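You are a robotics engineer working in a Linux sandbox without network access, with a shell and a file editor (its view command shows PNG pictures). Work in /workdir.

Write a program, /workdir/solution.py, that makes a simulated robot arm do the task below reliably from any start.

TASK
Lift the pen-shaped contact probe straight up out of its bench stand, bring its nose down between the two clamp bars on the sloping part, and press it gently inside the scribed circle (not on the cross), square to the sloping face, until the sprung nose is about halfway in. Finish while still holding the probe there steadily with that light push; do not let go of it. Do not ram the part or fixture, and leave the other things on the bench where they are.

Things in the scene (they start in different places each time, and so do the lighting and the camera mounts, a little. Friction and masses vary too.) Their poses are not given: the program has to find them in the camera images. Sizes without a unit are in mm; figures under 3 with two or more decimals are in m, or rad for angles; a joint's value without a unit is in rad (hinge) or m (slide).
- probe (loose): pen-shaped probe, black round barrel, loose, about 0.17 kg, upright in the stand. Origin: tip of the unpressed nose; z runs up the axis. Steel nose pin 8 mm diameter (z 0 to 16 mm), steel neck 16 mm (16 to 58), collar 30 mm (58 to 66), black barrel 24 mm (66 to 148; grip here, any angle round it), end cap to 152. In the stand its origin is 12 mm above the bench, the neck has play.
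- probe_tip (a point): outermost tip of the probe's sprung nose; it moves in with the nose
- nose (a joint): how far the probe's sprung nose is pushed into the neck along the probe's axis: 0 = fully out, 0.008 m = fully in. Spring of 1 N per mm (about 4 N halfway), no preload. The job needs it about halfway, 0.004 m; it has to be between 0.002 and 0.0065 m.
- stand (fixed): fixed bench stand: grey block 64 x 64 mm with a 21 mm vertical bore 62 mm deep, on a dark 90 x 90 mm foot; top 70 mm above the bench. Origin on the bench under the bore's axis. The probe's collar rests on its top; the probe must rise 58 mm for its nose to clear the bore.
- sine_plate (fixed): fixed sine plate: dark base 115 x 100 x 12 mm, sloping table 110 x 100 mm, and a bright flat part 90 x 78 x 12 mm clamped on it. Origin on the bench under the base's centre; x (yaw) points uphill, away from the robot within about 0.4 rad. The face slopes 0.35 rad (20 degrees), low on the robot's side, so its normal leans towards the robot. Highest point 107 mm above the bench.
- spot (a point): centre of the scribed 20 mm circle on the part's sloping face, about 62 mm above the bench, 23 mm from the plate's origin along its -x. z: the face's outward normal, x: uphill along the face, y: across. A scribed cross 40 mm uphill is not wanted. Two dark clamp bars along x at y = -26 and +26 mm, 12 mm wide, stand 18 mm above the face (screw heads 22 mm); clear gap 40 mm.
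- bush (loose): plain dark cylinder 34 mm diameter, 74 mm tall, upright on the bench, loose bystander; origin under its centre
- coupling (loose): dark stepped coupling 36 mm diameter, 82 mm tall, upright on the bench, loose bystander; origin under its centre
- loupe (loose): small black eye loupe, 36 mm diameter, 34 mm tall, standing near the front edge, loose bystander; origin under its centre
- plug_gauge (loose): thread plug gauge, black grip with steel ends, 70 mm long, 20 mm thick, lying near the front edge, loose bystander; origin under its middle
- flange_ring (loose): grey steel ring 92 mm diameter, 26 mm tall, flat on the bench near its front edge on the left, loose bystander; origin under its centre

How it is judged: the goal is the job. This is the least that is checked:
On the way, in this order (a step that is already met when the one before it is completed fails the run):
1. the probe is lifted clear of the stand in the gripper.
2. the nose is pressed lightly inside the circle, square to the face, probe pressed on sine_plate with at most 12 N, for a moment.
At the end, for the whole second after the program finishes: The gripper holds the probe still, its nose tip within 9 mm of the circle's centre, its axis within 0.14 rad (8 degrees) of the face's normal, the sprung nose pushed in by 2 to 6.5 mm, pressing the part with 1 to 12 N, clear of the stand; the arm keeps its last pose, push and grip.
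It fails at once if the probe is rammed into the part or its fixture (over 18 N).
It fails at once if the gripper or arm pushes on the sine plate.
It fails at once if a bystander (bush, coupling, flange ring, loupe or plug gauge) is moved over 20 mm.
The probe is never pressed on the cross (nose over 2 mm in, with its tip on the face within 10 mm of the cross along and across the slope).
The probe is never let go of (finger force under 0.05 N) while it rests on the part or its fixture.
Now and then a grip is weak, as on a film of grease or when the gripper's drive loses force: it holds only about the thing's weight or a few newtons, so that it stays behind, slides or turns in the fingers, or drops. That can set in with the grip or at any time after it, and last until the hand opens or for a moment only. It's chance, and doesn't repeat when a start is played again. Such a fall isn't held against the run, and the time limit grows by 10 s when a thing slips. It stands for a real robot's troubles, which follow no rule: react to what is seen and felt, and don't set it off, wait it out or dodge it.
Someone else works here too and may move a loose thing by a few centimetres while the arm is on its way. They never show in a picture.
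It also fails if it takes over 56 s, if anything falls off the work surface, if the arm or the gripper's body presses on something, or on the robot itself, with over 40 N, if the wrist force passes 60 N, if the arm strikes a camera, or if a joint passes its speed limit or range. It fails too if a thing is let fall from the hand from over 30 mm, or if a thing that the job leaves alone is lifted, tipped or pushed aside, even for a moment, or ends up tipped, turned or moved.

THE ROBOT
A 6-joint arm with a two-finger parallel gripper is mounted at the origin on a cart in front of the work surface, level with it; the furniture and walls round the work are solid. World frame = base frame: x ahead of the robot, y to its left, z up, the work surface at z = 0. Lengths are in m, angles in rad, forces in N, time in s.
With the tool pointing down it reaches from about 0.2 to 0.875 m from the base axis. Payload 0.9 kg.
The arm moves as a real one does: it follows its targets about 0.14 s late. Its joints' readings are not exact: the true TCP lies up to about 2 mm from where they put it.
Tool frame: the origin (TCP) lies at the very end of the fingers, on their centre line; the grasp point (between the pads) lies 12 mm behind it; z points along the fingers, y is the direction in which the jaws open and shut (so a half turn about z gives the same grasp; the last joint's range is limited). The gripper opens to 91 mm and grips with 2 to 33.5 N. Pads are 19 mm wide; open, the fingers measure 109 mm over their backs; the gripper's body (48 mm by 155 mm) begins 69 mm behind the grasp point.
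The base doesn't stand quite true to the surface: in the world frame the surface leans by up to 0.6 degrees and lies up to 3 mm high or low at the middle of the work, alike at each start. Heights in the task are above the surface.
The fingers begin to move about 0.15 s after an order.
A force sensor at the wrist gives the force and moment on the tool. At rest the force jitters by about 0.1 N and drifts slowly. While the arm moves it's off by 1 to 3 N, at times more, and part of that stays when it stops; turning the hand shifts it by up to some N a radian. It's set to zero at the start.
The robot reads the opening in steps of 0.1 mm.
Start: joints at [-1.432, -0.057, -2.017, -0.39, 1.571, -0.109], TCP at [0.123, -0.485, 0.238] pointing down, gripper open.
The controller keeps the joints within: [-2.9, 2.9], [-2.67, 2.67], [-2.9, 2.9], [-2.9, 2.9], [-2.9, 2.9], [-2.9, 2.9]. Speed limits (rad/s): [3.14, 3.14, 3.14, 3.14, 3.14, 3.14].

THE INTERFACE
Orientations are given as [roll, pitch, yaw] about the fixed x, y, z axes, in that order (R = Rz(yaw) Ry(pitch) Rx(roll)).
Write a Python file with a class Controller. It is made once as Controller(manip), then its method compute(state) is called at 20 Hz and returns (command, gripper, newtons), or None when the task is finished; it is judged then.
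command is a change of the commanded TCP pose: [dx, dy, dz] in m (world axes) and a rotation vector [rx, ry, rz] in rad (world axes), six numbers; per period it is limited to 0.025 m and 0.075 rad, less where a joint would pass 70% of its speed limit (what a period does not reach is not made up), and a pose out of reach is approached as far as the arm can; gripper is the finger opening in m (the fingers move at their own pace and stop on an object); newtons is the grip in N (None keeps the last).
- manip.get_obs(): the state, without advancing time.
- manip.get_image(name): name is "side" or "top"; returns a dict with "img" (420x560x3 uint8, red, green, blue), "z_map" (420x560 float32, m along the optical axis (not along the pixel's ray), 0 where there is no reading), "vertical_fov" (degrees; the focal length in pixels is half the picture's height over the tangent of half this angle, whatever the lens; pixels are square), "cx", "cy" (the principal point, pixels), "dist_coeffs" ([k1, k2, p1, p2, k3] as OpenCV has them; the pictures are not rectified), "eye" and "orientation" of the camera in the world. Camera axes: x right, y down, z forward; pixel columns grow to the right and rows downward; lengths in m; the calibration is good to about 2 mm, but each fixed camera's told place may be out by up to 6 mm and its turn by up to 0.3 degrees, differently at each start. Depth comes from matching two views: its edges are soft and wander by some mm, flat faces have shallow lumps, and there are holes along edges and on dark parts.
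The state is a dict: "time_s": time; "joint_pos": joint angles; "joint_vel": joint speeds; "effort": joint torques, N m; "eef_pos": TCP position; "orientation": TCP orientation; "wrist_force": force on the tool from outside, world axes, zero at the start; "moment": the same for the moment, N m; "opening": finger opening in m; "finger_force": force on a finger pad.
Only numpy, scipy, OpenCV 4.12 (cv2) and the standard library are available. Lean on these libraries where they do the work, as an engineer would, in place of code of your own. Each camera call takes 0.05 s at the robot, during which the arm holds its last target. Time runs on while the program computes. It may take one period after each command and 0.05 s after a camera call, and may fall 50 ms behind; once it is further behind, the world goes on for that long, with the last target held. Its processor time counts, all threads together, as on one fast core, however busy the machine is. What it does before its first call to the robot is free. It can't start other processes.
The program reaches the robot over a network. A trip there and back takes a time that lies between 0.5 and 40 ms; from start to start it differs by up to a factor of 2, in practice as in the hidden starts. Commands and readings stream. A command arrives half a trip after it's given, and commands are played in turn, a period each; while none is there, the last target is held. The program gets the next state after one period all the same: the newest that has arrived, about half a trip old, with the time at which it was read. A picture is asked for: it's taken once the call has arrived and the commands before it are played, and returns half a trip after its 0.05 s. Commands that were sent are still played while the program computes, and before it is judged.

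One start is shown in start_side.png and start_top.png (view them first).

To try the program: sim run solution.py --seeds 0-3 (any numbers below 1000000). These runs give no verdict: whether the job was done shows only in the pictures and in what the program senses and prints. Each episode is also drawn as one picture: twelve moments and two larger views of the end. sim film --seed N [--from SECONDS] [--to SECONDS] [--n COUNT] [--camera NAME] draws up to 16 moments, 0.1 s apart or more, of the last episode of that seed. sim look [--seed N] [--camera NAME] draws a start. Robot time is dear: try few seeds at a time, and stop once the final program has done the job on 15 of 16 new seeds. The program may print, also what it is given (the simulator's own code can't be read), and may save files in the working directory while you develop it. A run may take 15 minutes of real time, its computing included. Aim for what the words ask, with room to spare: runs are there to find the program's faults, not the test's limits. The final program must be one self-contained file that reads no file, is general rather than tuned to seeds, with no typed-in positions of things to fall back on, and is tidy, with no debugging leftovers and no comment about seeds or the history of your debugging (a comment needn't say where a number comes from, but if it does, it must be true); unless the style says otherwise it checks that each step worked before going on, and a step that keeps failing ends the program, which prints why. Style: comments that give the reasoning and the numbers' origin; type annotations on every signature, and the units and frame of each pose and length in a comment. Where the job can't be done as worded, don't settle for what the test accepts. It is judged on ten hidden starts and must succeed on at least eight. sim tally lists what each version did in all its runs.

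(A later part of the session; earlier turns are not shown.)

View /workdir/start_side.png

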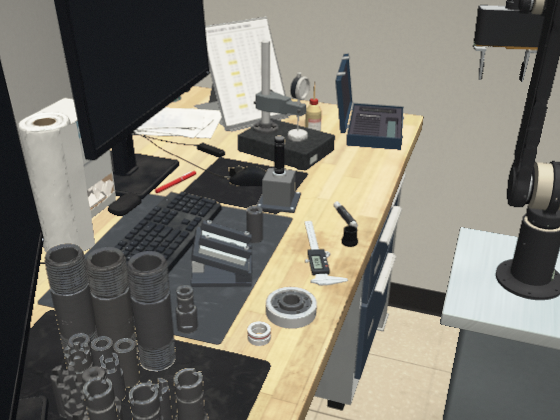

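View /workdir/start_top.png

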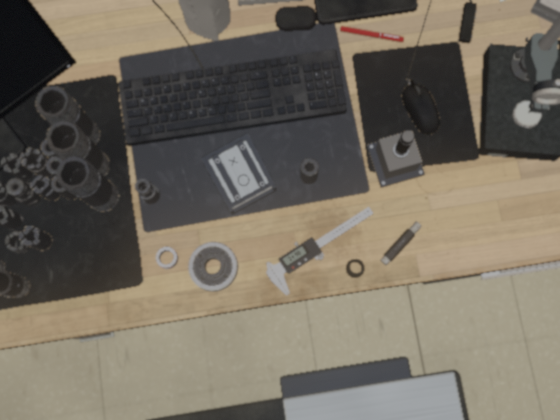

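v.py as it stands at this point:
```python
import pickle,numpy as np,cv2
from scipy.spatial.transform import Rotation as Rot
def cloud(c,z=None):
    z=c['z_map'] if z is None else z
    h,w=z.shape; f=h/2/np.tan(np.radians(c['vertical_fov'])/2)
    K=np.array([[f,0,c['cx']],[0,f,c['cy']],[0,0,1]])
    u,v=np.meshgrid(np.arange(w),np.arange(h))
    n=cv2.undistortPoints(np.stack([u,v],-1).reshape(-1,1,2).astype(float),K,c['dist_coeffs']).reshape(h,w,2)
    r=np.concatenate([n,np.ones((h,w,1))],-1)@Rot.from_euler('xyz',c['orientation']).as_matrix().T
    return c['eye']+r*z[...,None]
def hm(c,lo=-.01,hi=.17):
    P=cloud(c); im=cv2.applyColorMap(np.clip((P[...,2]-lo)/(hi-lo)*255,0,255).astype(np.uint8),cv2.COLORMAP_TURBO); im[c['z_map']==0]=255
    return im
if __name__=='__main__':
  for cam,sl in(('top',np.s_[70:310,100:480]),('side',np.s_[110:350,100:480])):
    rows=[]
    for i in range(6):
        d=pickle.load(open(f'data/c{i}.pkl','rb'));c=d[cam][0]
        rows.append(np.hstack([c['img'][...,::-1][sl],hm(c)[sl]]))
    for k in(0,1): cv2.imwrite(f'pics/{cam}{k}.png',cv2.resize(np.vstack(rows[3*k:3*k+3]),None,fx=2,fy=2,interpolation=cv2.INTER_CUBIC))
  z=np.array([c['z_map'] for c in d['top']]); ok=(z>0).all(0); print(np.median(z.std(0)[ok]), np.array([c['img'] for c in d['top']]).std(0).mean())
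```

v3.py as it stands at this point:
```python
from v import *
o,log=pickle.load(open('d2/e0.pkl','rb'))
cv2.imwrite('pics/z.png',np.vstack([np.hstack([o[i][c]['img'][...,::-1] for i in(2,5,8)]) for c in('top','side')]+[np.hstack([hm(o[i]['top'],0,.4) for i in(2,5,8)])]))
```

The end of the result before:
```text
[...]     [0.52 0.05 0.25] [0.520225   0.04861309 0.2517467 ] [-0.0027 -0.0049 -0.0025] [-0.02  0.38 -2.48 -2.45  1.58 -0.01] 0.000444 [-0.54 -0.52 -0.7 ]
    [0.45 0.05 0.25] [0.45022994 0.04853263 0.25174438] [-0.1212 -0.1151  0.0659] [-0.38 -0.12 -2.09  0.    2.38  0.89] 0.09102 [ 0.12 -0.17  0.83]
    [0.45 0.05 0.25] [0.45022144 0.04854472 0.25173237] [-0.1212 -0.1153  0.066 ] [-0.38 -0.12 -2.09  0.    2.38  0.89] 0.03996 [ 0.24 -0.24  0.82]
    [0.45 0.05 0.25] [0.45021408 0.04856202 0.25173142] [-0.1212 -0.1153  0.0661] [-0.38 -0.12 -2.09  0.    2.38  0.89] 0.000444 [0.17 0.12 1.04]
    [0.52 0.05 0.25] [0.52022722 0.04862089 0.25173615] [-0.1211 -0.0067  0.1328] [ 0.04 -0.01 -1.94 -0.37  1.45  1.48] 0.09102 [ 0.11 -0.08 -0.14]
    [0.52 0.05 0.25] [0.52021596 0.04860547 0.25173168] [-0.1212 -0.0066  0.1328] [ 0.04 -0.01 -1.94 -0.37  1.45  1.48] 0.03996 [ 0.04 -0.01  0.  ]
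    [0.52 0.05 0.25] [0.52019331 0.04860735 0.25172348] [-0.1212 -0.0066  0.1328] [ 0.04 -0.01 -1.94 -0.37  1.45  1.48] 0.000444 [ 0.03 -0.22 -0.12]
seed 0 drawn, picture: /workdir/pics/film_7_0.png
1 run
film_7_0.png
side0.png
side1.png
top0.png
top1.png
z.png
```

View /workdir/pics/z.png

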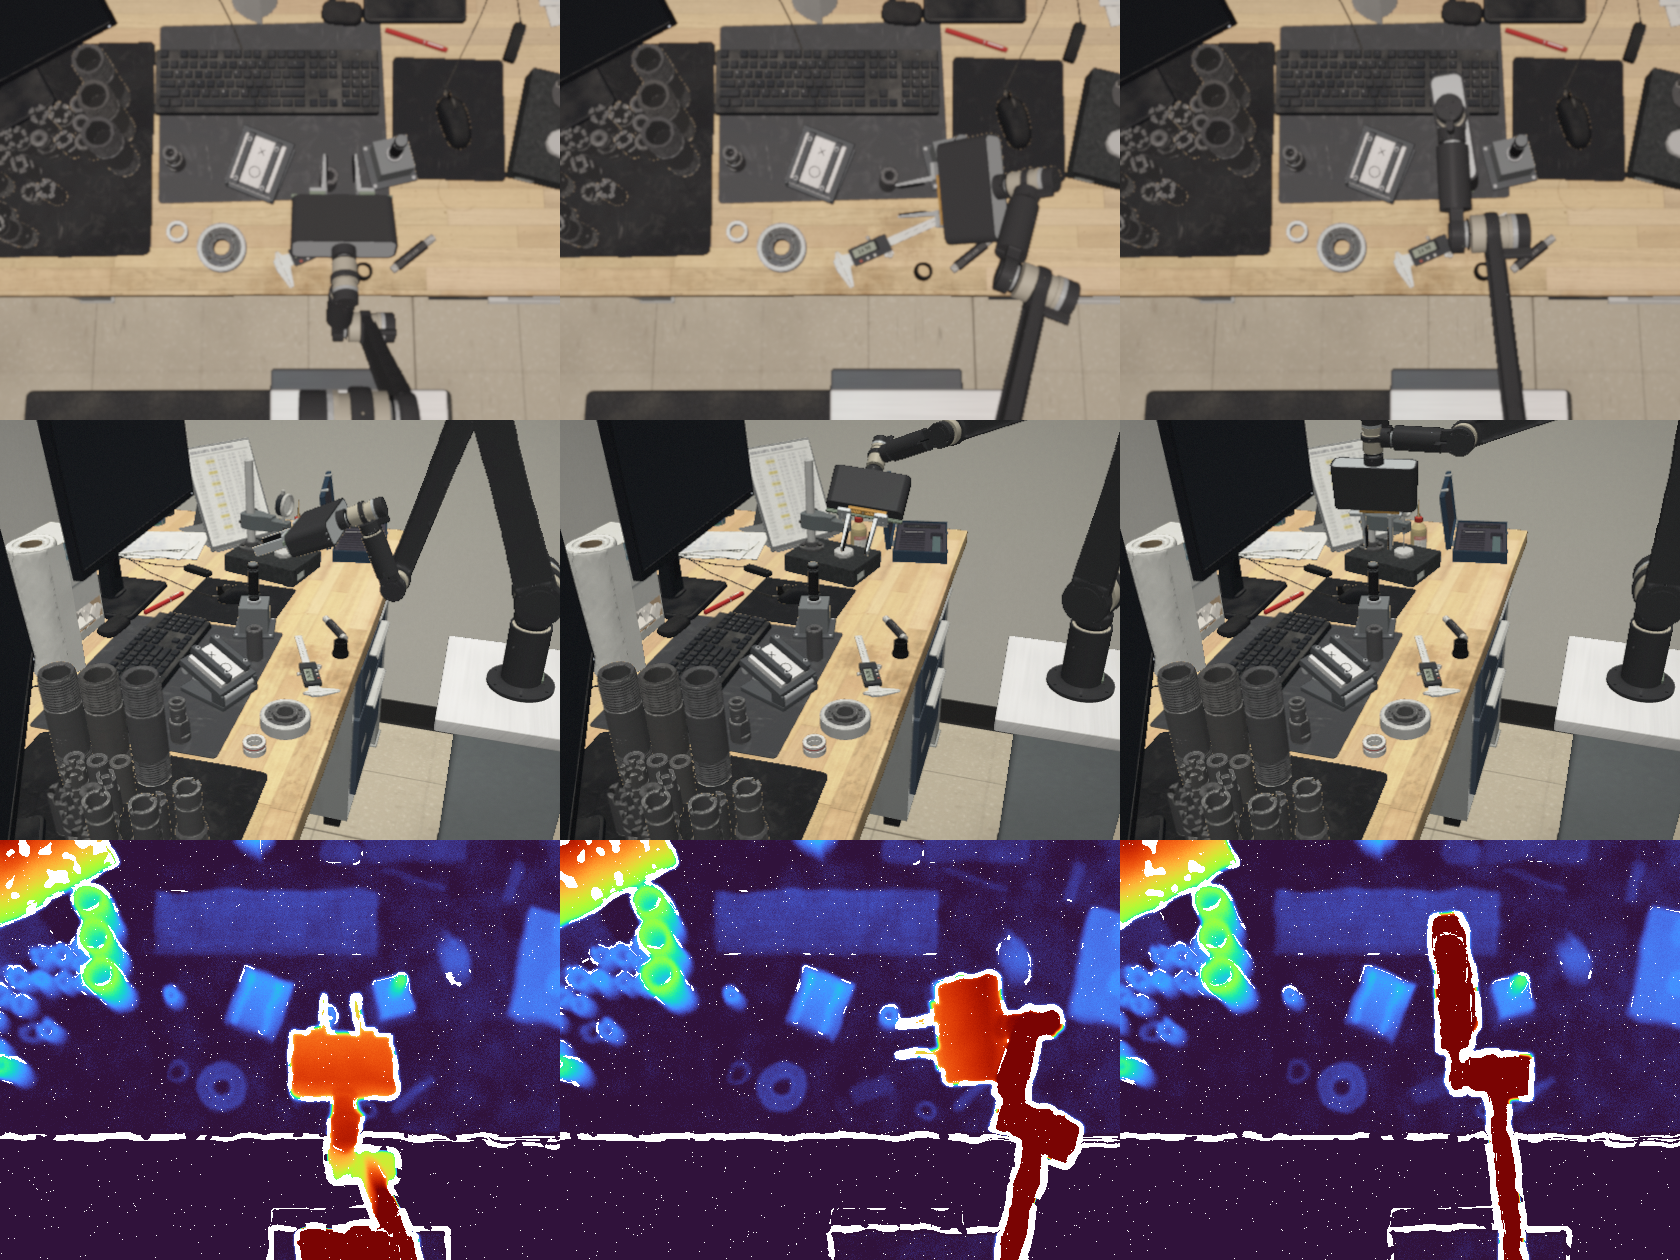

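```bash
cd /workdir; cat > v3.py <<'E'
from v import *
o,log=pickle.load(open('d2/e0.pkl','rb'))
def crop(e,cam,S=.11,N=440):
    c=e[cam]; R=Rot.from_euler('xyz',e['st']['orientation']).as_matrix(); p=e['st']['eef_pos']
    a=np.linspace(-S,S,N); Y,Z=np.meshgrid(a,a-.06); P=p+Y[...,None]*R[:,1]+Z[...,None]*R[:,2]
    Q=(P-c['eye'])@Rot.from_euler('xyz',c['orientation']).as_matrix(); f=210/np.tan(np.radians(c['vertical_fov'])/2)
    n=Q[...,:2]/Q[...,2:]; n=n*(1+c['dist_coeffs'][0]*(n**2).sum(-1,keepdims=True)); uv=(n*f+[c['cx'],c['cy']]).astype(np.float32)
    im=cv2.remap(c['img'][...,::-1].copy(),uv,None,cv2.INTER_CUBIC); cv2.circle(im,(N//2,int((S+.06)/2/S*N)),2,(0,0,255),-1); return im
cv2.imwrite('pics/z.png',cv2.convertScaleAbs(np.hstack([np.vstack([crop(o[i+k],cam) for k in range(3)]) for i,cam in((1,'top'),(4,'top'),(4,'side'),(7,'side'))]),alpha=1.3))
t=np.array([s['time_s'] for s in log]); F=np.array([s['wrist_force'] for s in log]); print(np.c_[t,F,[s['opening'] for s in log],[s['eef_pos'] for s in log]][::4].round(3))
E
python3 v3.py
```

View /workdir/pics/z.png

View /workdir/pics/film_7_0.png

```text
[[ 0.0000e+00  0.0000e+00  0.0000e+00  0.0000e+00  9.1000e-02  1.2200e-01
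  -4.8300e-01  2.3700e-01]
 [ 3.0000e-01 -3.0300e-01 -3.7000e-02 -3.1000e-02  9.1000e-02  1.2200e-01
  -4.8300e-01  2.3700e-01]
 [ 5.0000e-01 -5.8800e-01 -2.7500e-01  3.3900e-01  9.1000e-02  1.3100e-01
  -4.7500e-01  2.4100e-01]
 [ 7.0000e-01 -1.8220e+00 -4.6100e-01  6.0000e-02  9.1000e-02  1.5600e-01
  -4.4700e-01  2.4900e-01]
 [ 9.0000e-01 -1.5910e+00 -1.2660e+00 -5.1300e-01  9.1000e-02  1.9700e-01
  -4.0200e-01  2.6100e-01]
 [ 1.1000e+00 -3.8400e-01 -4.3000e-02 -4.4700e-01  9.1000e-02  2.4500e-01
  -3.4900e-01  2.7600e-01]
 [ 1.3000e+00 -2.0710e+00 -7.0000e-03 -4.5500e-01  9.1000e-02  2.8900e-01
  -2.9800e-01  2.8700e-01]
 [ 1.5000e+00 -2.6000e-02  1.2920e+00 -1.0000e-02  9.1000e-02  3.1700e-01
  -2.6500e-01  2.9600e-01]
 [ 1.7000e+00 -5.6400e-01  1.6600e-01 -1.2300e-01  9.1000e-02  3.2900e-01
  -2.5200e-01  3.0000e-01]
 [ 1.9000e+00 -5.9700e-01  1.4800e-01 -2.7000e-01  9.1000e-02  3.3000e-01
  -2.5100e-01  3.0200e-01]
 [ 2.1000e+00 -9.8100e-01 -2.9500e-01  4.2800e-01  9.1000e-02  3.3200e-01
  -2.5000e-01  3.0200e-01]
 [ 2.3000e+00 -9.2200e-01  5.5600e-01  6.1800e-01  9.1000e-02  3.4000e-01
  -2.3700e-01  2.9900e-01]
 [ 2.5000e+00 -1.5070e+00 -4.9500e-01 -3.9400e-01  9.1000e-02  3.5400e-01
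  -2.1400e-01  2.9600e-01]
 [ 2.7000e+00 -1.0080e+00  7.7300e-01 -1.2060e+00  9.1000e-02  3.7500e-01
  -1.8200e-01  2.9000e-01]
 [ 2.9000e+00 -2.7600e-01 -1.2750e+00  4.3600e-01  9.1000e-02  4.0100e-01
  -1.4200e-01  2.8400e-01]
 [ 3.1000e+00  3.2100e-01  1.2780e+00  3.2700e-01  9.1000e-02  4.3000e-01
  -9.7000e-02  2.7700e-01]
 [ 3.3000e+00 -3.9600e-01 -1.0980e+00 -9.0300e-01  9.1000e-02  4.5800e-01
  -5.3000e-02  2.7000e-01]
 [ 3.5000e+00  1.7800e-01  2.4200e-01 -2.1220e+00  9.1000e-02  4.8100e-01
  -1.4000e-02  2.6300e-01]
 [ 3.7000e+00 -6.2800e-01 -9.4700e-01 -4.0900e-01  9.1000e-02  5.0000e-01
   1.7000e-02  2.5700e-01]
 [ 3.9000e+00 -1.9600e-01 -9.4500e-01 -1.9230e+00  9.1000e-02  5.1200e-01
   3.8000e-02  2.5400e-01]
 [ 4.1000e+00 -3.2400e-01 -7.3900e-01 -9.0800e-01  9.1000e-02  5.1800e-01
   4.8000e-02  2.5200e-01]
 [ 4.3000e+00 -3.7900e-01 -5.0700e-01 -6.6800e-01  9.1000e-02  5.2000e-01
   4.9000e-02  2.5200e-01]
 [ 4.5000e+00 -2.9800e-01 -3.7500e-01 -8.4500e-01  9.1000e-02  5.2000e-01
   4.7000e-02  2.5200e-01]
 [ 4.7000e+00 -6.7300e-01 -5.0600e-01 -7.4500e-01  9.1000e-02  5.2000e-01
   4.8000e-02  2.5200e-01]
 [ 4.9000e+00 -4.0200e-01 -4.7200e-01 -8.8300e-01  9.1000e-02  5.2000e-01
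   4.8000e-02  2.5200e-01]
 [ 5.1000e+00 -5.8600e-01 -5.5400e-01 -9.9500e-01  9.1000e-02  5.2000e-01
   4.9000e-02  2.5200e-01]
 [ 5.3000e+00 -4.4800e-01 -4.1100e-01 -9.9500e-01  9.1000e-02  5.2000e-01
   4.9000e-02  2.5200e-01]
 [ 5.6080e+00 -4.3800e-01 -4.4300e-01 -7.0600e-01  9.1000e-02  5.2000e-01
   4.9000e-02  2.5200e-01]
 [ 5.8080e+00 -4.4300e-01 -2.3000e-01 -9.4100e-01  7.5000e-02  5.2000e-01
   4.9000e-02  2.5200e-01]
 [ 6.0080e+00 -6.5000e-01 -4.5800e-01 -7.9100e-01  4.6000e-02  5.2000e-01
   4.9000e-02  2.5200e-01]
 [ 6.2080e+00 -6.3000e-01 -5.3800e-01 -9.1600e-01  4.0000e-02  5.2000e-01
   4.9000e-02  2.5200e-01]
 [ 6.4080e+00 -4.9500e-01 -4.3200e-01 -8.6800e-01  4.0000e-02  5.2000e-01
   4.9000e-02  2.5200e-01]
 [ 6.6080e+00 -4.4300e-01 -3.4000e-01 -1.0210e+00  4.0000e-02  5.2000e-01
   4.9000e-02  2.5200e-01]
 [ 6.9080e+00 -6.9900e-01 -4.1900e-01 -9.2300e-01  4.0000e-02  5.2000e-01
   4.9000e-02  2.5200e-01]
 [ 7.1080e+00 -6.8400e-01 -3.8300e-01 -9.1200e-01  2.4000e-02  5.2000e-01
   4.9000e-02  2.5200e-01]
 [ 7.3080e+00 -4.0200e-01 -5.0300e-01 -9.0400e-01  1.0000e-03  5.2000e-01
   4.9000e-02  2.5200e-01]
 [ 7.5080e+00 -6.5500e-01 -3.4500e-01 -9.4600e-01  0.0000e+00  5.2000e-01
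   4.9000e-02  2.5200e-01]
 [ 7.7080e+00 -6.2100e-01 -5.4200e-01 -7.5800e-01  0.0000e+00  5.2000e-01
   4.9000e-02  2.5200e-01]
 [ 7.9080e+00 -5.7900e-01 -5.8900e-01 -8.8600e-01  0.0000e+00  5.2000e-01
   4.9000e-02  2.5200e-01]
 [ 8.2080e+00 -4.9900e-01 -4.5400e-01 -6.7200e-01  0.0000e+00  5.2000e-01
   4.9000e-02  2.5200e-01]
 [ 8.4080e+00 -5.8000e-01 -7.0800e-01 -6.5900e-01  0.0000e+00  5.2100e-01
   4.9000e-02  2.5100e-01]
 [ 8.6080e+00 -5.9700e-01 -1.2390e+00 -1.5920e+00  0.0000e+00  5.1900e-01
   4.9000e-02  2.5100e-01]
 [ 8.8080e+00 -2.2200e-01 -1.8900e-01 -1.3830e+00  0.0000e+00  5.1500e-01
   4.9000e-02  2.5200e-01]
 [ 9.0080e+00 -3.6800e-01 -2.1400e-01  4.3100e-01  0.0000e+00  5.0900e-01
   5.0000e-02  2.5000e-01]
 [ 9.2080e+00 -1.6300e+00 -1.4810e+00 -1.3790e+00  0.0000e+00  5.0000e-01
   5.1000e-02  2.5000e-01]
 [ 9.4080e+00 -1.0740e+00 -5.9000e-02  1.8430e+00  0.0000e+00  4.9000e-01
   5.1000e-02  2.5000e-01]
 [ 9.6080e+00  1.4360e+00 -4.6300e-01  2.2110e+00  0.0000e+00  4.7900e-01
   5.1000e-02  2.5000e-01]
 [ 9.8080e+00 -5.6700e-01 -1.8300e-01  4.2400e-01  0.0000e+00  4.6900e-01
   5.1000e-02  2.5100e-01]
 [ 1.0008e+01 -7.8800e-01  9.6500e-01 -5.6500e-01  0.0000e+00  4.6000e-01
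   4.9000e-02  2.5100e-01]
 [ 1.0208e+01 -8.0800e-01  3.8300e-01  4.5700e-01  0.0000e+00  4.5400e-01
   4.9000e-02  2.5100e-01]
 [ 1.0408e+01 -5.6900e-01  9.7000e-02  9.9500e-01  0.0000e+00  4.5100e-01
   4.9000e-02  2.5100e-01]
 [ 1.0608e+01  1.4800e-01 -6.0500e-01  6.9000e-01  0.0000e+00  4.5000e-01
   4.9000e-02  2.5200e-01]
 [ 1.0808e+01  6.0000e-02 -3.7500e-01  9.9300e-01  4.0000e-03  4.5000e-01
   4.9000e-02  2.5200e-01]
 [ 1.1008e+01  1.6700e-01 -1.8400e-01  8.5600e-01  3.1000e-02  4.5000e-01
   4.9000e-02  2.5200e-01]
 [ 1.1208e+01  1.2500e-01 -1.0900e-01  7.7500e-01  6.1000e-02  4.5000e-01
   4.9000e-02  2.5200e-01]
 [ 1.1408e+01  2.2800e-01 -3.8900e-01  8.8800e-01  8.8000e-02  4.5000e-01
   4.9000e-02  2.5200e-01]
 [ 1.1608e+01  4.0000e-03 -2.4800e-01  8.2400e-01  9.1000e-02  4.5000e-01
   4.9000e-02  2.5200e-01]
 [ 1.1808e+01  1.2100e-01 -1.6600e-01  8.3000e-01  9.1000e-02  4.5000e-01
   4.9000e-02  2.5200e-01]
 [ 1.2117e+01  3.1200e-01 -1.2500e-01  7.5800e-01  8.8000e-02  4.5000e-01
   4.9000e-02  2.5200e-01]
 [ 1.2317e+01  2.1300e-01 -1.9400e-01  7.1700e-01  6.0000e-02  4.5000e-01
   4.9000e-02  2.5200e-01]
 [ 1.2517e+01  2.7300e-01 -1.9100e-01  6.3000e-01  4.1000e-02  4.5000e-01
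   4.9000e-02  2.5200e-01]
 [ 1.2717e+01  8.8000e-02 -3.4000e-02  6.4400e-01  4.0000e-02  4.5000e-01
   4.9000e-02  2.5200e-01]
 [ 1.2917e+01  7.6000e-02 -2.2000e-01  7.8900e-01  4.0000e-02  4.5000e-01
   4.9000e-02  2.5200e-01]
 [ 1.3117e+01  2.3600e-01 -2.3700e-01  8.1900e-01  4.0000e-02  4.5000e-01
   4.9000e-02  2.5200e-01]
 [ 1.3417e+01  1.2000e-01 -1.5000e-01  8.5500e-01  3.7000e-02  4.5000e-01
   4.9000e-02  2.5200e-01]
 [ 1.3617e+01  2.1000e-01 -9.3000e-02  9.3300e-01  9.0000e-03  4.5000e-01
   4.9000e-02  2.5200e-01]
 [ 1.3817e+01  3.2200e-01 -2.0700e-01  8.7900e-01  0.0000e+00  4.5000e-01
   4.9000e-02  2.5200e-01]
 [ 1.4017e+01  1.5900e-01 -1.8700e-01  1.0350e+00  0.0000e+00  4.5000e-01
   4.9000e-02  2.5200e-01]
 [ 1.4217e+01  7.1000e-02 -2.5200e-01  9.4100e-01  0.0000e+00  4.5000e-01
   4.9000e-02  2.5200e-01]
 [ 1.4417e+01  1.7200e-01  1.1700e-01  1.0420e+00  0.0000e+00  4.5000e-01
   4.9000e-02  2.5200e-01]
 [ 1.4717e+01  1.9700e-01 -3.3400e-01  9.9300e-01  0.0000e+00  4.5000e-01
   4.9000e-02  2.5200e-01]
 [ 1.4917e+01  7.8000e-02 -6.9900e-01  4.6400e-01  0.0000e+00  4.5100e-01
   4.8000e-02  2.5100e-01]
 [ 1.5117e+01  6.0000e-03 -8.8000e-02  9.6300e-01  0.0000e+00  4.5400e-01
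   4.8000e-02  2.5200e-01]
 [ 1.5317e+01 -4.0700e-01 -4.1600e-01  3.6800e-01  0.0000e+00  4.5900e-01
   4.8000e-02  2.5200e-01]
 [ 1.5517e+01 -7.6700e-01 -3.1200e-01  6.5900e-01  0.0000e+00  4.6600e-01
   4.9000e-02  2.5100e-01]
 [ 1.5717e+01  4.9700e-01 -5.5000e-02  1.4560e+00  0.0000e+00  4.7500e-01
   4.9000e-02  2.5200e-01]
 [ 1.5917e+01  9.3100e-01  2.7100e-01 -3.4500e-01  0.0000e+00  4.8600e-01
   4.9000e-02  2.5200e-01]
 [ 1.6117e+01  8.7000e-01  4.5000e-02  7.5200e-01  0.0000e+00  4.9600e-01
   4.9000e-02  2.5200e-01]
 [ 1.6317e+01  4.7800e-01  1.7500e-01  5.8000e-02  0.0000e+00  5.0500e-01
   4.9000e-02  2.5200e-01]
 [ 1.6517e+01 -1.1600e-01  8.8900e-01  5.2600e-01  0.0000e+00  5.1200e-01
   4.9000e-02  2.5200e-01]
 [ 1.6717e+01 -1.1900e-01  1.6660e+00 -1.5000e-02  0.0000e+00  5.1700e-01
   5.1000e-02  2.5200e-01]
 [ 1.6917e+01  1.6500e-01 -6.0000e-03 -2.1500e-01  0.0000e+00  5.2000e-01
   5.0000e-02  2.5200e-01]
 [ 1.7117e+01  1.7600e-01  2.7800e-01  4.0000e-01  0.0000e+00  5.2000e-01
   4.9000e-02  2.5200e-01]
 [ 1.7317e+01  2.2000e-01 -1.3200e-01 -1.2900e-01  1.7000e-02  5.2000e-01
   4.8000e-02  2.5200e-01]
 [ 1.7517e+01  4.5000e-02  1.2000e-01 -2.4200e-01  4.6000e-02  5.2000e-01
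   4.8000e-02  2.5200e-01]
 [ 1.7717e+01 -3.0700e-01  3.2800e-01 -3.2900e-01  7.6000e-02  5.2000e-01
   4.9000e-02  2.5200e-01]
 [ 1.7917e+01 -5.5000e-02  1.5000e-02 -9.9000e-02  9.1000e-02  5.2000e-01
   4.9000e-02  2.5200e-01]
 [ 1.8117e+01  1.3900e-01  8.1000e-02 -1.6400e-01  9.1000e-02  5.2000e-01
   4.9000e-02  2.5200e-01]
 [ 1.8417e+01  5.7000e-02 -2.4000e-02 -2.7200e-01  9.1000e-02  5.2000e-01
   4.9000e-02  2.5200e-01]
 [ 1.8617e+01 -8.3000e-02 -1.1700e-01  1.0000e-03  7.5000e-02  5.2000e-01
   4.9000e-02  2.5200e-01]
 [ 1.8817e+01 -2.7000e-02  1.1300e-01 -1.5400e-01  4.6000e-02  5.2000e-01
   4.9000e-02  2.5200e-01]
 [ 1.9017e+01  4.6000e-02 -1.7500e-01 -1.6700e-01  4.0000e-02  5.2000e-01
   4.9000e-02  2.5200e-01]
 [ 1.9217e+01  1.0200e-01  1.0100e-01 -2.2900e-01  4.0000e-02  5.2000e-01
   4.9000e-02  2.5200e-01]
 [ 1.9417e+01  6.1000e-02 -1.4800e-01  5.3000e-02  4.0000e-02  5.2000e-01
   4.9000e-02  2.5200e-01]
 [ 1.9725e+01  5.4000e-02 -2.9000e-02 -1.2300e-01  4.0000e-02  5.2000e-01
   4.9000e-02  2.5200e-01]
 [ 1.9925e+01  1.4500e-01 -6.9000e-02 -1.4200e-01  2.4000e-02  5.2000e-01
   4.9000e-02  2.5200e-01]
 [ 2.0125e+01 -8.2000e-02 -4.0000e-02 -1.3200e-01  1.0000e-03  5.2000e-01
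   4.9000e-02  2.5200e-01]
 [ 2.0325e+01  1.9000e-01  5.0000e-02 -1.6400e-01  0.0000e+00  5.2000e-01
   4.9000e-02  2.5200e-01]
 [ 2.0525e+01  1.6800e-01  1.4000e-02 -5.2000e-02  0.0000e+00  5.2000e-01
   4.9000e-02  2.5200e-01]
 [ 2.0725e+01 -1.0800e-01  1.3300e-01 -1.7700e-01  0.0000e+00  5.2000e-01
   4.9000e-02  2.5200e-01]]
```

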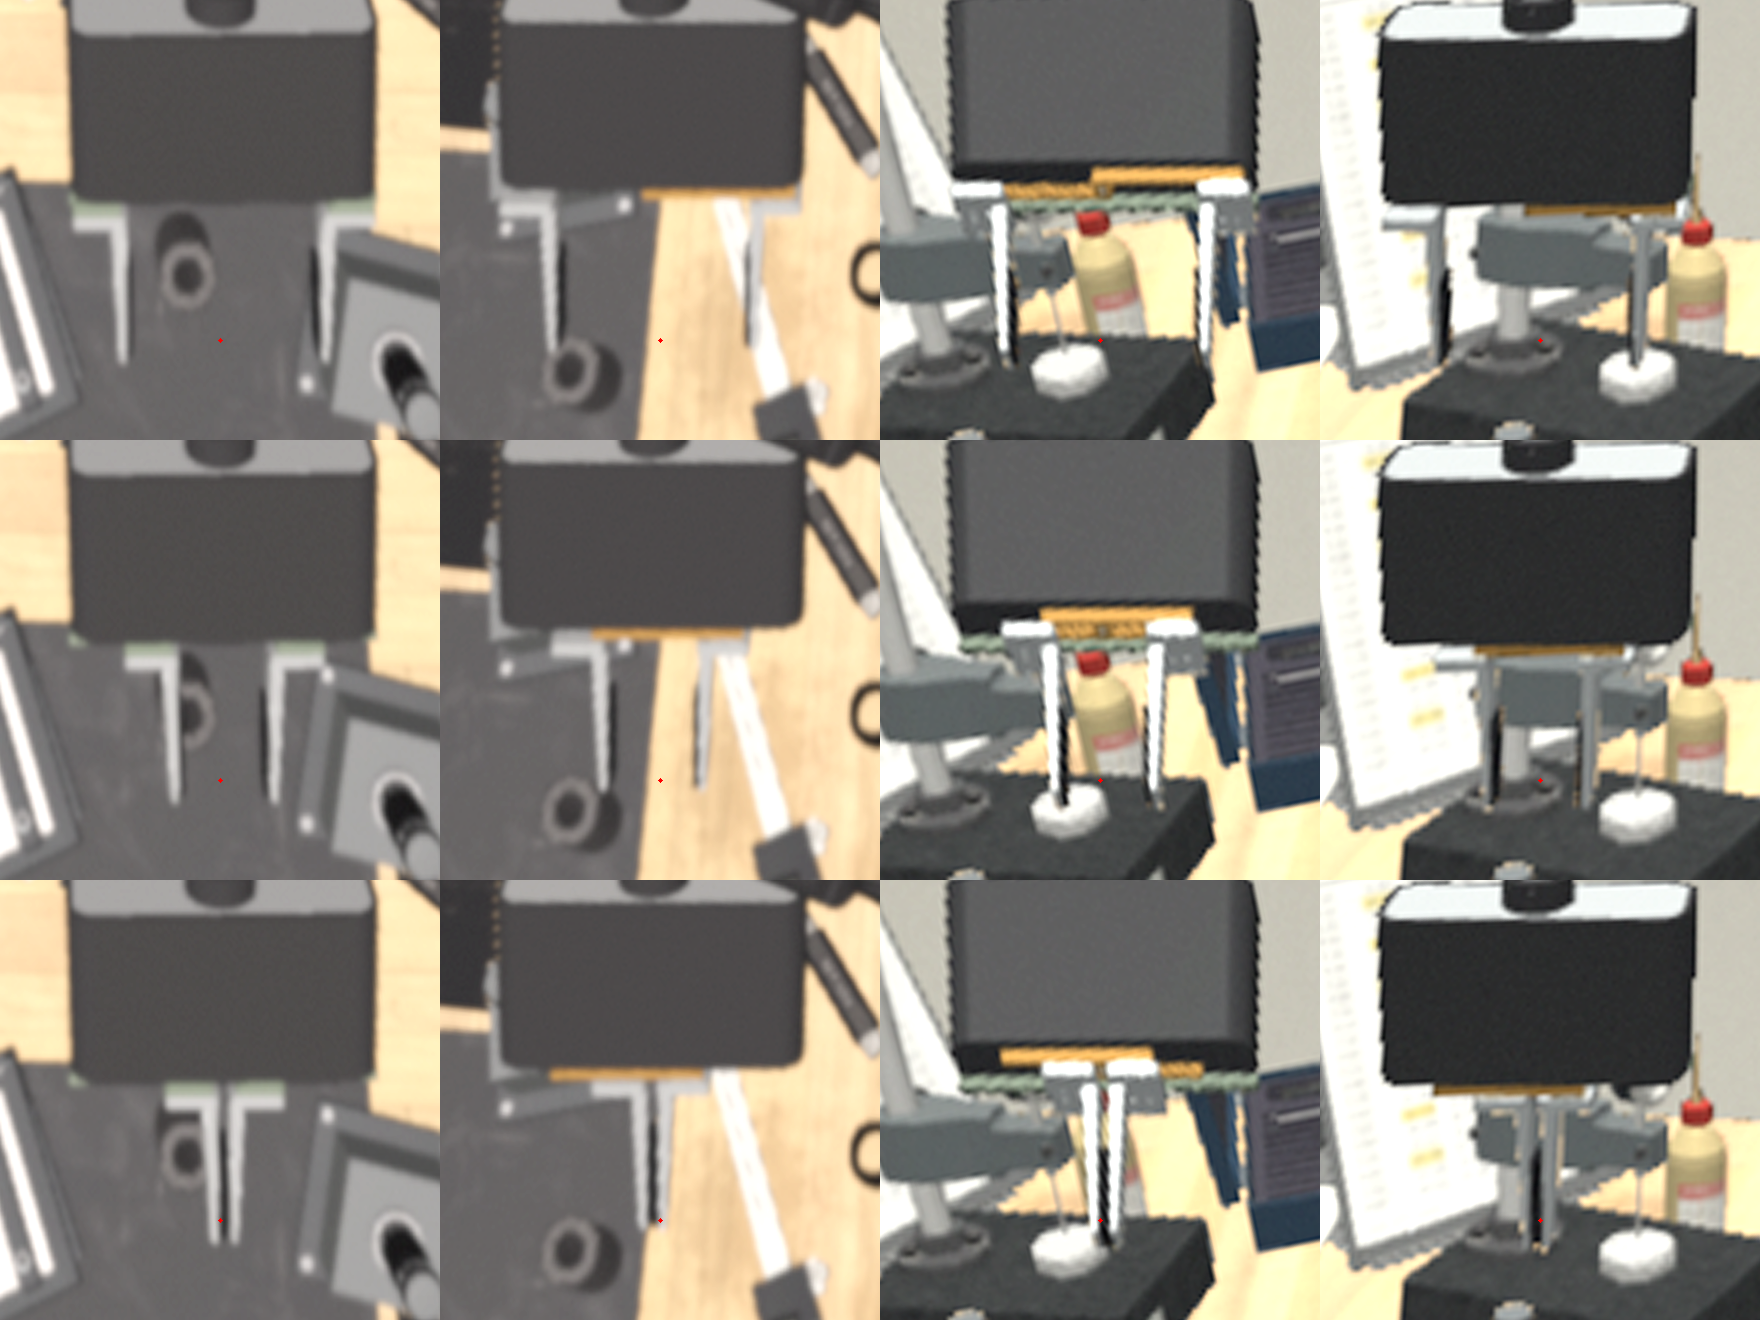

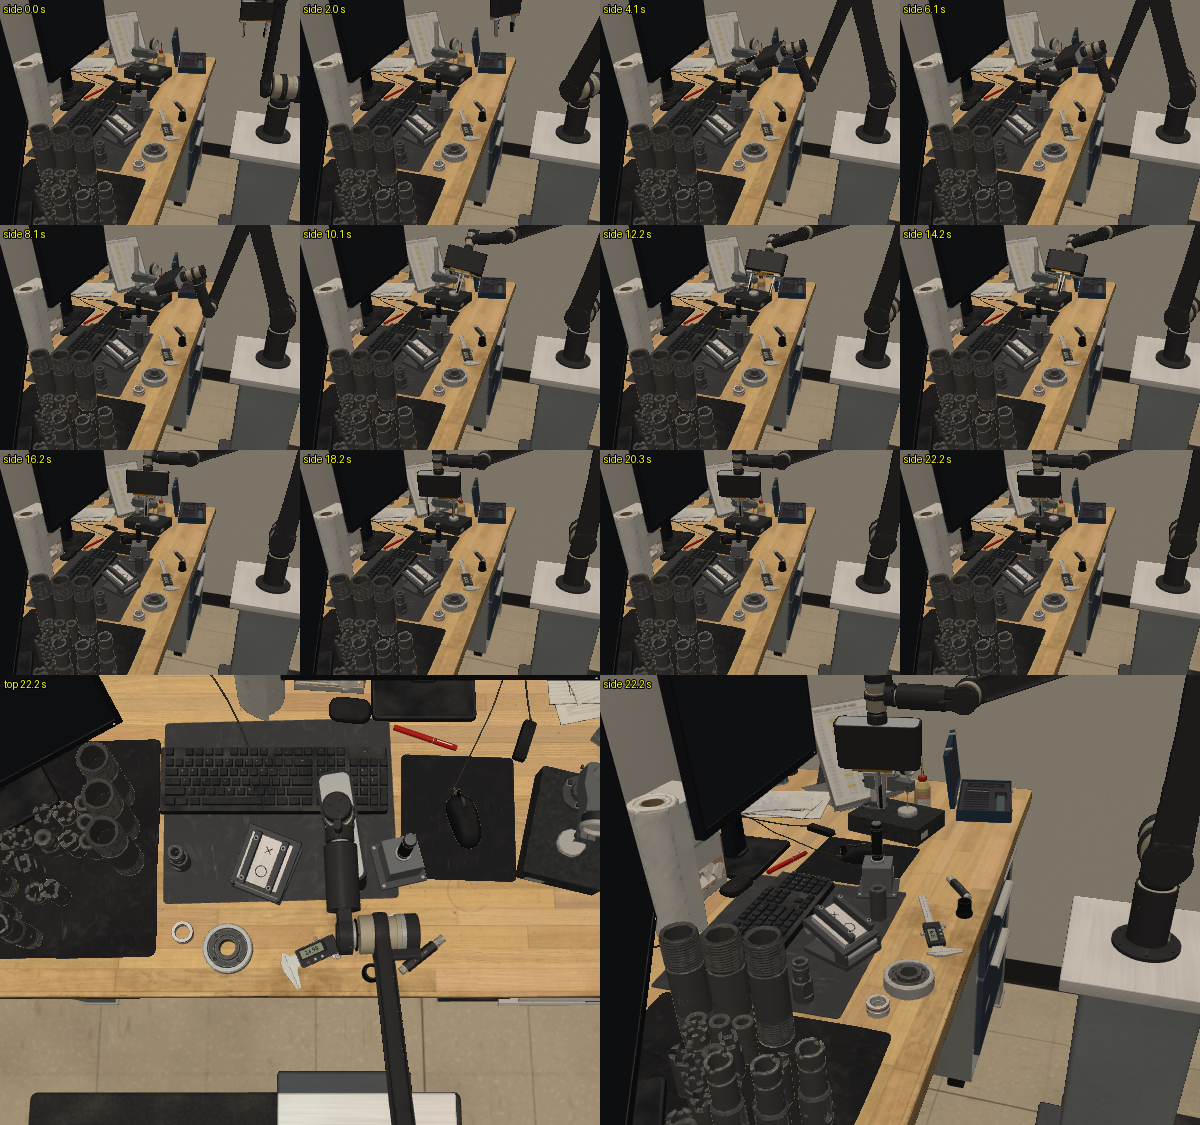

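```bash
cd /workdir; cat > p1.py <<'E'
"""Take the contact probe from its stand and hold its nose pressed on the scribed circle.

Plan: find the stand and the circle with the top camera; show the fingers to both cameras
to remove the error in their told poses; grip the barrel and lift; see how the probe lies
in the fingers; come down along the face's normal; set the push with the wrist sensor.

Units are m, rad, N and s. Points and directions are in the world frame unless a comment
names another one. Tool frame: origin at the fingertips, z along the fingers, y across the
jaws. Probe frame: origin at the nose's tip, z up the barrel. Face frame: origin at the
circle's centre, x uphill, z the outward normal.
"""
from __future__ import annotations

import itertools
from dataclasses import dataclass
from typing import Any, Callable, Generator, Iterable, Sequence

import cv2
import numpy as np
from scipy import ndimage, optimize, special
from scipy.spatial.transform import Rotation

cv2.setNumThreads(1)  # all threads' time is charged, so more of them gain nothing

Array = np.ndarray
Parts = list[Array]  # convex solids or faces as corner points, the nearest to the camera last
Steps = Generator[Array, None, Any]  # yields one pose command per period

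UP = np.array([0.0, 0.0, 1.0])
DOWN = Rotation.from_euler("x", np.pi)  # tool pointing down, its x ahead

# Sizes from the task description, m (rad for the slope).
STAND_HALF, STAND_TOP = 0.032, 0.070
PROBE_LENGTH, PROBE_SEAT = 0.152, 0.012  # the seat is the tip's height in the stand
BARREL_RADIUS, PAD_HALF_WIDTH, BODY_HALF_THICKNESS = 0.012, 0.0095, 0.024
SLOPE, SPOT_HEIGHT = 0.35, 0.062


class Failure(Exception):
    """A step could not be done; the message says why."""


def unit(vector: Array) -> Array:
    """The vector scaled to length one."""
    return vector / np.linalg.norm(vector)


@dataclass(frozen=True)
class Pose:
    """A frame: its origin (m) and its orientation, both in the parent frame."""

    pos: Array
    rot: Rotation

    def apply(self, points: Array | Sequence[float]) -> Array:
        """Points of this frame in the parent frame, m."""
        return np.asarray(points) @ self.rot.as_matrix().T + self.pos

    def inv(self) -> Pose:
        """The parent frame as seen from this one."""
        return Pose(-self.rot.inv().apply(self.pos), self.rot.inv())

    def __mul__(self, child: Pose) -> Pose:
        return Pose(self.apply(child.pos), self.rot * child.rot)

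    def shifted(self, offset: Array) -> Pose:
        """The same orientation, moved by offset (m, parent frame)."""
        return Pose(self.pos + offset, self.rot)

    def axis(self, index: int) -> Array:
        """This frame's x, y or z direction in the parent frame."""
        return self.rot.as_matrix()[:, index]


# ---------------------------------------------------------------------------- cameras


class View:
    """Frames of one camera, averaged, with the lens model to go between pixels and world."""

    def __init__(self, frames: list[dict[str, Any]], shift: Array) -> None:
        """shift (m, world) corrects the camera's told place."""
        first = frames[0]
        self.image = np.mean([f["img"] for f in frames], axis=0, dtype=np.float32)
        depths = np.array([f["z_map"] for f in frames])
        count = (depths > 0).sum(axis=0)
        self.depth = np.where(count > 0, depths.sum(axis=0) / np.maximum(count, 1), np.nan)
        focal = self.depth.shape[0] / 2 / np.tan(np.radians(first["vertical_fov"]) / 2)
        self.matrix = np.array([[focal, 0, first["cx"]], [0, focal, first["cy"]], [0, 0, 1]])
        self.distortion = np.asarray(first["dist_coeffs"], float)
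        self.axes = Rotation.from_euler("xyz", first["orientation"]).as_matrix()
        self.eye = np.asarray(first["eye"], float) + shift

    def project(self, points: Array) -> Array:
        """Pixels (column, row) of world points (m)."""
        local = (points - self.eye) @ self.axes
        pixels, _ = cv2.projectPoints(local, np.zeros(3), np.zeros(3), self.matrix, self.distortion)
        return pixels[:, 0]

    def points(self, pixels: Array) -> Array:
        """World points (m) of whole pixels (column, row); NaN where there is no depth."""
        flat = cv2.undistortPoints(pixels[:, None].astype(float), self.matrix, self.distortion)
        rays = np.c_[flat[:, 0], np.ones(len(pixels))] @ self.axes.T
        return self.eye + rays * self.depth[pixels[:, 1], pixels[:, 0], None]

    def mask(self, parts: Parts, margin: int = 0) -> Array:
        """Image of the parts' outlines, filled and grown by margin pixels."""
        mask = np.zeros(self.depth.shape, np.uint8)
        for part in parts:
            cv2.fillConvexPoly(mask, cv2.convexHull(self.project(part).round().astype(np.int32)), 1)
        return cv2.dilate(mask, np.ones((2 * margin + 1,) * 2, np.uint8))

    def pixels(self, parts: Parts, margin: int = 0) -> Array:
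        """The pixels (column, row) of that mask."""
        return np.argwhere(self.mask(parts, margin))[:, ::-1]

    def without(self, parts: Parts, margin: int) -> Array:
        """The picture with the parts painted over in the colours around them."""
        filled = cv2.inpaint(self.image.astype(np.uint8), self.mask(parts, margin), 2, cv2.INPAINT_TELEA)
        return filled.astype(np.float32)


def box(x: Sequence[float], y: Sequence[float], z: Sequence[float]) -> Array:
    """Corners of a box (a face, if one range has a single value), m."""
    return np.array(list(itertools.product(x, y, z)), float)


def cylinder(radius: float, *heights: float) -> Array:
    """Rim points of a cylinder along z (a disc, for a single height), m."""
    angles = np.linspace(0, 2 * np.pi, 16, endpoint=False)
    return np.array([(radius * np.cos(a), radius * np.sin(a), z) for z in heights for a in angles])


class ShapeFit:
    """Fits a model of flat-coloured parts, drawn over a backdrop, to a patch of a picture.

    The colours are solved for at every pose, so the fit does not depend on the lighting.
    """

    EDGE_PX = 0.5  # softness of the drawn edges, about that of the pictures
    OUTLIER = 15.0  # grey levels; larger misfits count less (things the model leaves out)

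    def __init__(self, view: View, pixels: Array, backdrop: Array,
                 model: Callable[[Array], Parts]) -> None:
        """model gives the parts (m, world) for a parameter vector in m and rad."""
        if len(pixels) < 100:
            raise Failure("the thing to be measured is outside the picture")
        self.view, self.model = view, model
        self.pixels = pixels.astype(np.float32)
        self.seen = view.image[pixels[:, 1], pixels[:, 0]]
        self.backdrop = backdrop[pixels[:, 1], pixels[:, 0]]

    def solve_colours(self, params: Array, edge_px: float = EDGE_PX) -> tuple[Array, Array]:
        """The parts' best colours and the misfit per pixel that they leave."""
        parts = self.model(params)
        corners = self.view.project(np.vstack(parts)).astype(np.float32)
        outlines = np.split(corners, np.cumsum([len(part) for part in parts])[:-1])
        uncovered, shares = np.ones(len(self.pixels), np.float32), []
        for outline in reversed(outlines):
            hull = cv2.convexHull(outline)[:, 0]
            edges = np.roll(hull, -1, axis=0) - hull
            normals = edges[:, ::-1] * np.float32([1, -1])
            normals /= np.linalg.norm(normals, axis=1, keepdims=True) + 1e-9
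            outside = (normals @ self.pixels.T - (normals * hull).sum(axis=1)[:, None]).max(axis=0)
            shares.append(uncovered * special.expit(-outside / edge_px))
            uncovered = uncovered - shares[-1]
        design = np.array(shares[::-1], float)
        wanted = self.seen - uncovered[:, None] * self.backdrop
        colours = np.linalg.solve(design @ design.T + 1e-3 * np.eye(len(design)), design @ wanted)
        return colours, wanted - design.T @ colours

    def cost(self, params: Array, edge_px: float = EDGE_PX) -> float:
        """Mean absolute misfit, grey levels."""
        return float(np.abs(self.solve_colours(params, edge_px)[1]).mean())

    def gain(self, params: Array) -> float:
        """Share of the difference between picture and backdrop that the model explains."""
        return 1 - self.cost(params) / float(np.abs(self.seen - self.backdrop).mean())

    def fit(self, starts: Iterable[Sequence[float]], scale: Sequence[float]) -> Array:
        """Refine the best of the starts; scale is each parameter's step for about a pixel."""
        start = min(map(np.array, starts), key=lambda p: self.cost(p, 2 * self.EDGE_PX))

        def params(steps: Array) -> Array:
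            # The steps begin at one, so that the relative difference step is never zero.
            return start + (steps - 1) * scale

        result = optimize.least_squares(
            lambda steps: self.solve_colours(params(steps))[1].ravel(), np.ones(len(start)),
            loss="soft_l1", f_scale=self.OUTLIER, ftol=1e-4, max_nfev=20)
        return params(result.x)
E
python3 - <<'E'
s=open('/workdir/p1.py').read()
old=s[s.index("        def params(steps"):]
new='''        def misfit(steps: Array) -> Array:
            return self.solve_colours(start + steps * scale)[1].ravel()

        def slopes(steps: Array) -> Array:
            # A twentieth of a pixel is well above the rounding of the float32 outlines.
            return optimize.approx_fprime(steps, misfit, 0.05)

        result = optimize.least_squares(misfit, np.zeros(len(start)), slopes, loss="soft_l1",
                                        f_scale=self.OUTLIER, ftol=1e-4, max_nfev=20)
        return start + result.x * scale
'''
open('/workdir/p1.py','w').write(s.replace(old,new))
E
cat > fg.py <<'E'
from p1 import *
import pickle,time
np.set_printoptions(suppress=True,precision=2,linewidth=150)
o,log=pickle.load(open('d2/e0.pkl','rb'))
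def fingers(w,g):
    a0,b0,a1,b1,h0,h1,Lp,zt,zp=g; out=[]
    for s in(-1,1): out.append(box([-.0095,.0095],[s*w/2,s*(w/2+a0)],[zp,-Lp]))
    for s in(-1,1): out.append(np.vstack([box([-h0,h0],[s*(w/2+a0),s*(w/2+b0)],[zt]),box([-h1,h1],[s*(w/2+a1),s*(w/2+b1)],[-.066])]))
    return out
g0=np.array([3,6.5,3,9,9.5,9.5,45,0,0])*1e-3
fits=[]
for cam,idx in(('top',[1,2]),('top',[4,5]),('side',[4,5]),('side',[7,8])):
  for i in idx:
    e=o[i]; v=View([e[cam]],np.zeros(3)); bg=View([o[0][cam]],np.zeros(3)).image
    T=Pose(e['st']['eef_pos'],Rotation.from_euler('xyz',e['st']['orientation'])); w=e['st']['opening']
    ray=unit(T.pos-v.eye); B=np.linalg.svd(ray[None])[2][1:]
    px=v.pixels([T.apply(box([0],[-w/2-.025,w/2+.025],[-.038,.03]))])
    f=ShapeFit(v,px,bg,lambda p,T=T,w=w,B=B:[T.apply(q)+p[:2]@B for q in fingers(w,g0 if len(p)==2 else p[2:])])
    t=time.time(); p=f.fit(itertools.product(np.arange(-.015,.016,.003),repeat=2),[.002]*2)
    print(cam,i,p@B*1e3,f.gain(p),f.cost(p),time.time()-t,f.solve_colours(p)[0].mean(1)); fits.append((f,p))
    near=-np.sign(T.axis(0)@ray)*.024
    P=T.inv().apply(v.points(v.pixels([T.apply(box([near],[-.055,.055],[-.135,-.1]))+p@B]))-p@B); print('   body',np.nanmedian(near-P[:,0])/(T.axis(0)@ray)*1e3)
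def res(x):
    return np.concatenate([f.solve_colours(np.r_[p+x[9+2*(k//2):11+2*(k//2)]*1e-3,g0+x[:9]*1e-3])[1].ravel() for k,(f,p) in enumerate(fits[k] for k in range(8)) for p in [fits[k//2*2][1]]]+[x[:9]*np.array([1,1,1,1,30,30,1,300,10])])
r=optimize.least_squares(res,np.zeros(17),lambda x:optimize.approx_fprime(x,res,.1),loss='soft_l1',f_scale=15,max_nfev=20); print(g0*1e3+r.x[:9],r.x[9:])
E
python3 fg.py
```

```text
top 1 [ 4.84 -1.56  1.39] 0.3199291409477336 8.118462621836521 0.08021068572998047 [ 55.02  18.7  166.95 147.53]
   body -2.1438130818670666
top 2 [ 3.89 -1.61  1.14] 0.47756691671573226 7.5339310175747665 0.06547951698303223 [ 55.89  27.15 168.05 157.3 ]
   body -1.0392811518103715
top 4 [ 3.92 -1.65  0.91] 0.2590021189204694 8.483696312918072 0.07516622543334961 [ 18.09 110.06 150.37 139.63]
   body -1.1947197907343277
top 5 [ 3.43 -0.28  0.7 ] 0.348453641761832 8.277096737490103 0.04655742645263672 [ 22.05  95.92 152.81 151.85]
   body -1.7880393141097604
side 4 [-1.53  0.15 -1.38] 0.43055635296635164 5.067246136169691 0.05238842964172363 [-44.39  63.93 196.93 197.42]
   body -8.99192245236216
side 5 [-1.24  0.81 -2.77] 0.4343281950106712 7.786774151755724 0.04148077964782715 [-66.22  41.98 204.5  184.  ]
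   body -7.396662974806674
side 7 [-0.48  2.11 -5.43] 0.49583228675437974 5.735419321923368 0.07169294357299805 [ 43.02  48.44  79.89 100.94]
   body -1.8907053051937615
side 8 [-1.04  2.27 -6.25] 0.4321027562717238 6.130759495112812 0.06125760078430176 [ 44.13  46.61  75.4  108.25]
   body -2.7358564936555188
[ 3.29  6.77  2.63 11.04  2.   -0.   41.14 -0.01 -5.51] [ 0.32  2.98  5.12 -1.54  1.22 -2.64  1.83 -3.8 ]
```

```bash
cd /workdir; cat > dv.py <<'E'
import numpy as np,cv2
def show(f,p,S=360):
    px=f.pixels.astype(int); lo=px.min(0); n=(px.max(0)-lo+1).max(); r=f.solve_colours(p)[1]; out=[]
    for a in(f.seen,f.seen-r,128+2*r):
        im=np.zeros((n,n,3),np.uint8); im[px[:,1]-lo[1],px[:,0]-lo[0]]=np.clip(a,0,255)[:,::-1]; out.append(cv2.resize(im,(S,S),interpolation=cv2.INTER_NEAREST))
    return np.vstack(out)
E
sed -i '/^def res/,$d' fg.py; cat >> fg.py <<'E'
from dv import show
cv2.imwrite('pics/z.png',np.hstack([show(*fits[k]) for k in(1,2,3,5,7)]))
for cam in('top','side'):
  for i in(1,4,7): print(np.median((o[i][cam]['img']+1.)/(o[0][cam]['img']+1.),(0,1)))
E
python3 fg.py | tail -6
```

View /workdir/pics/z.png

```text
[1.07 1.08 1.08]
[1.07 1.07 1.07]
[1.04 1.04 1.05]
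[1.06 1.06 1.06]
[1.01 1.01 1.01]
[1.02 1.02 1.02]
```

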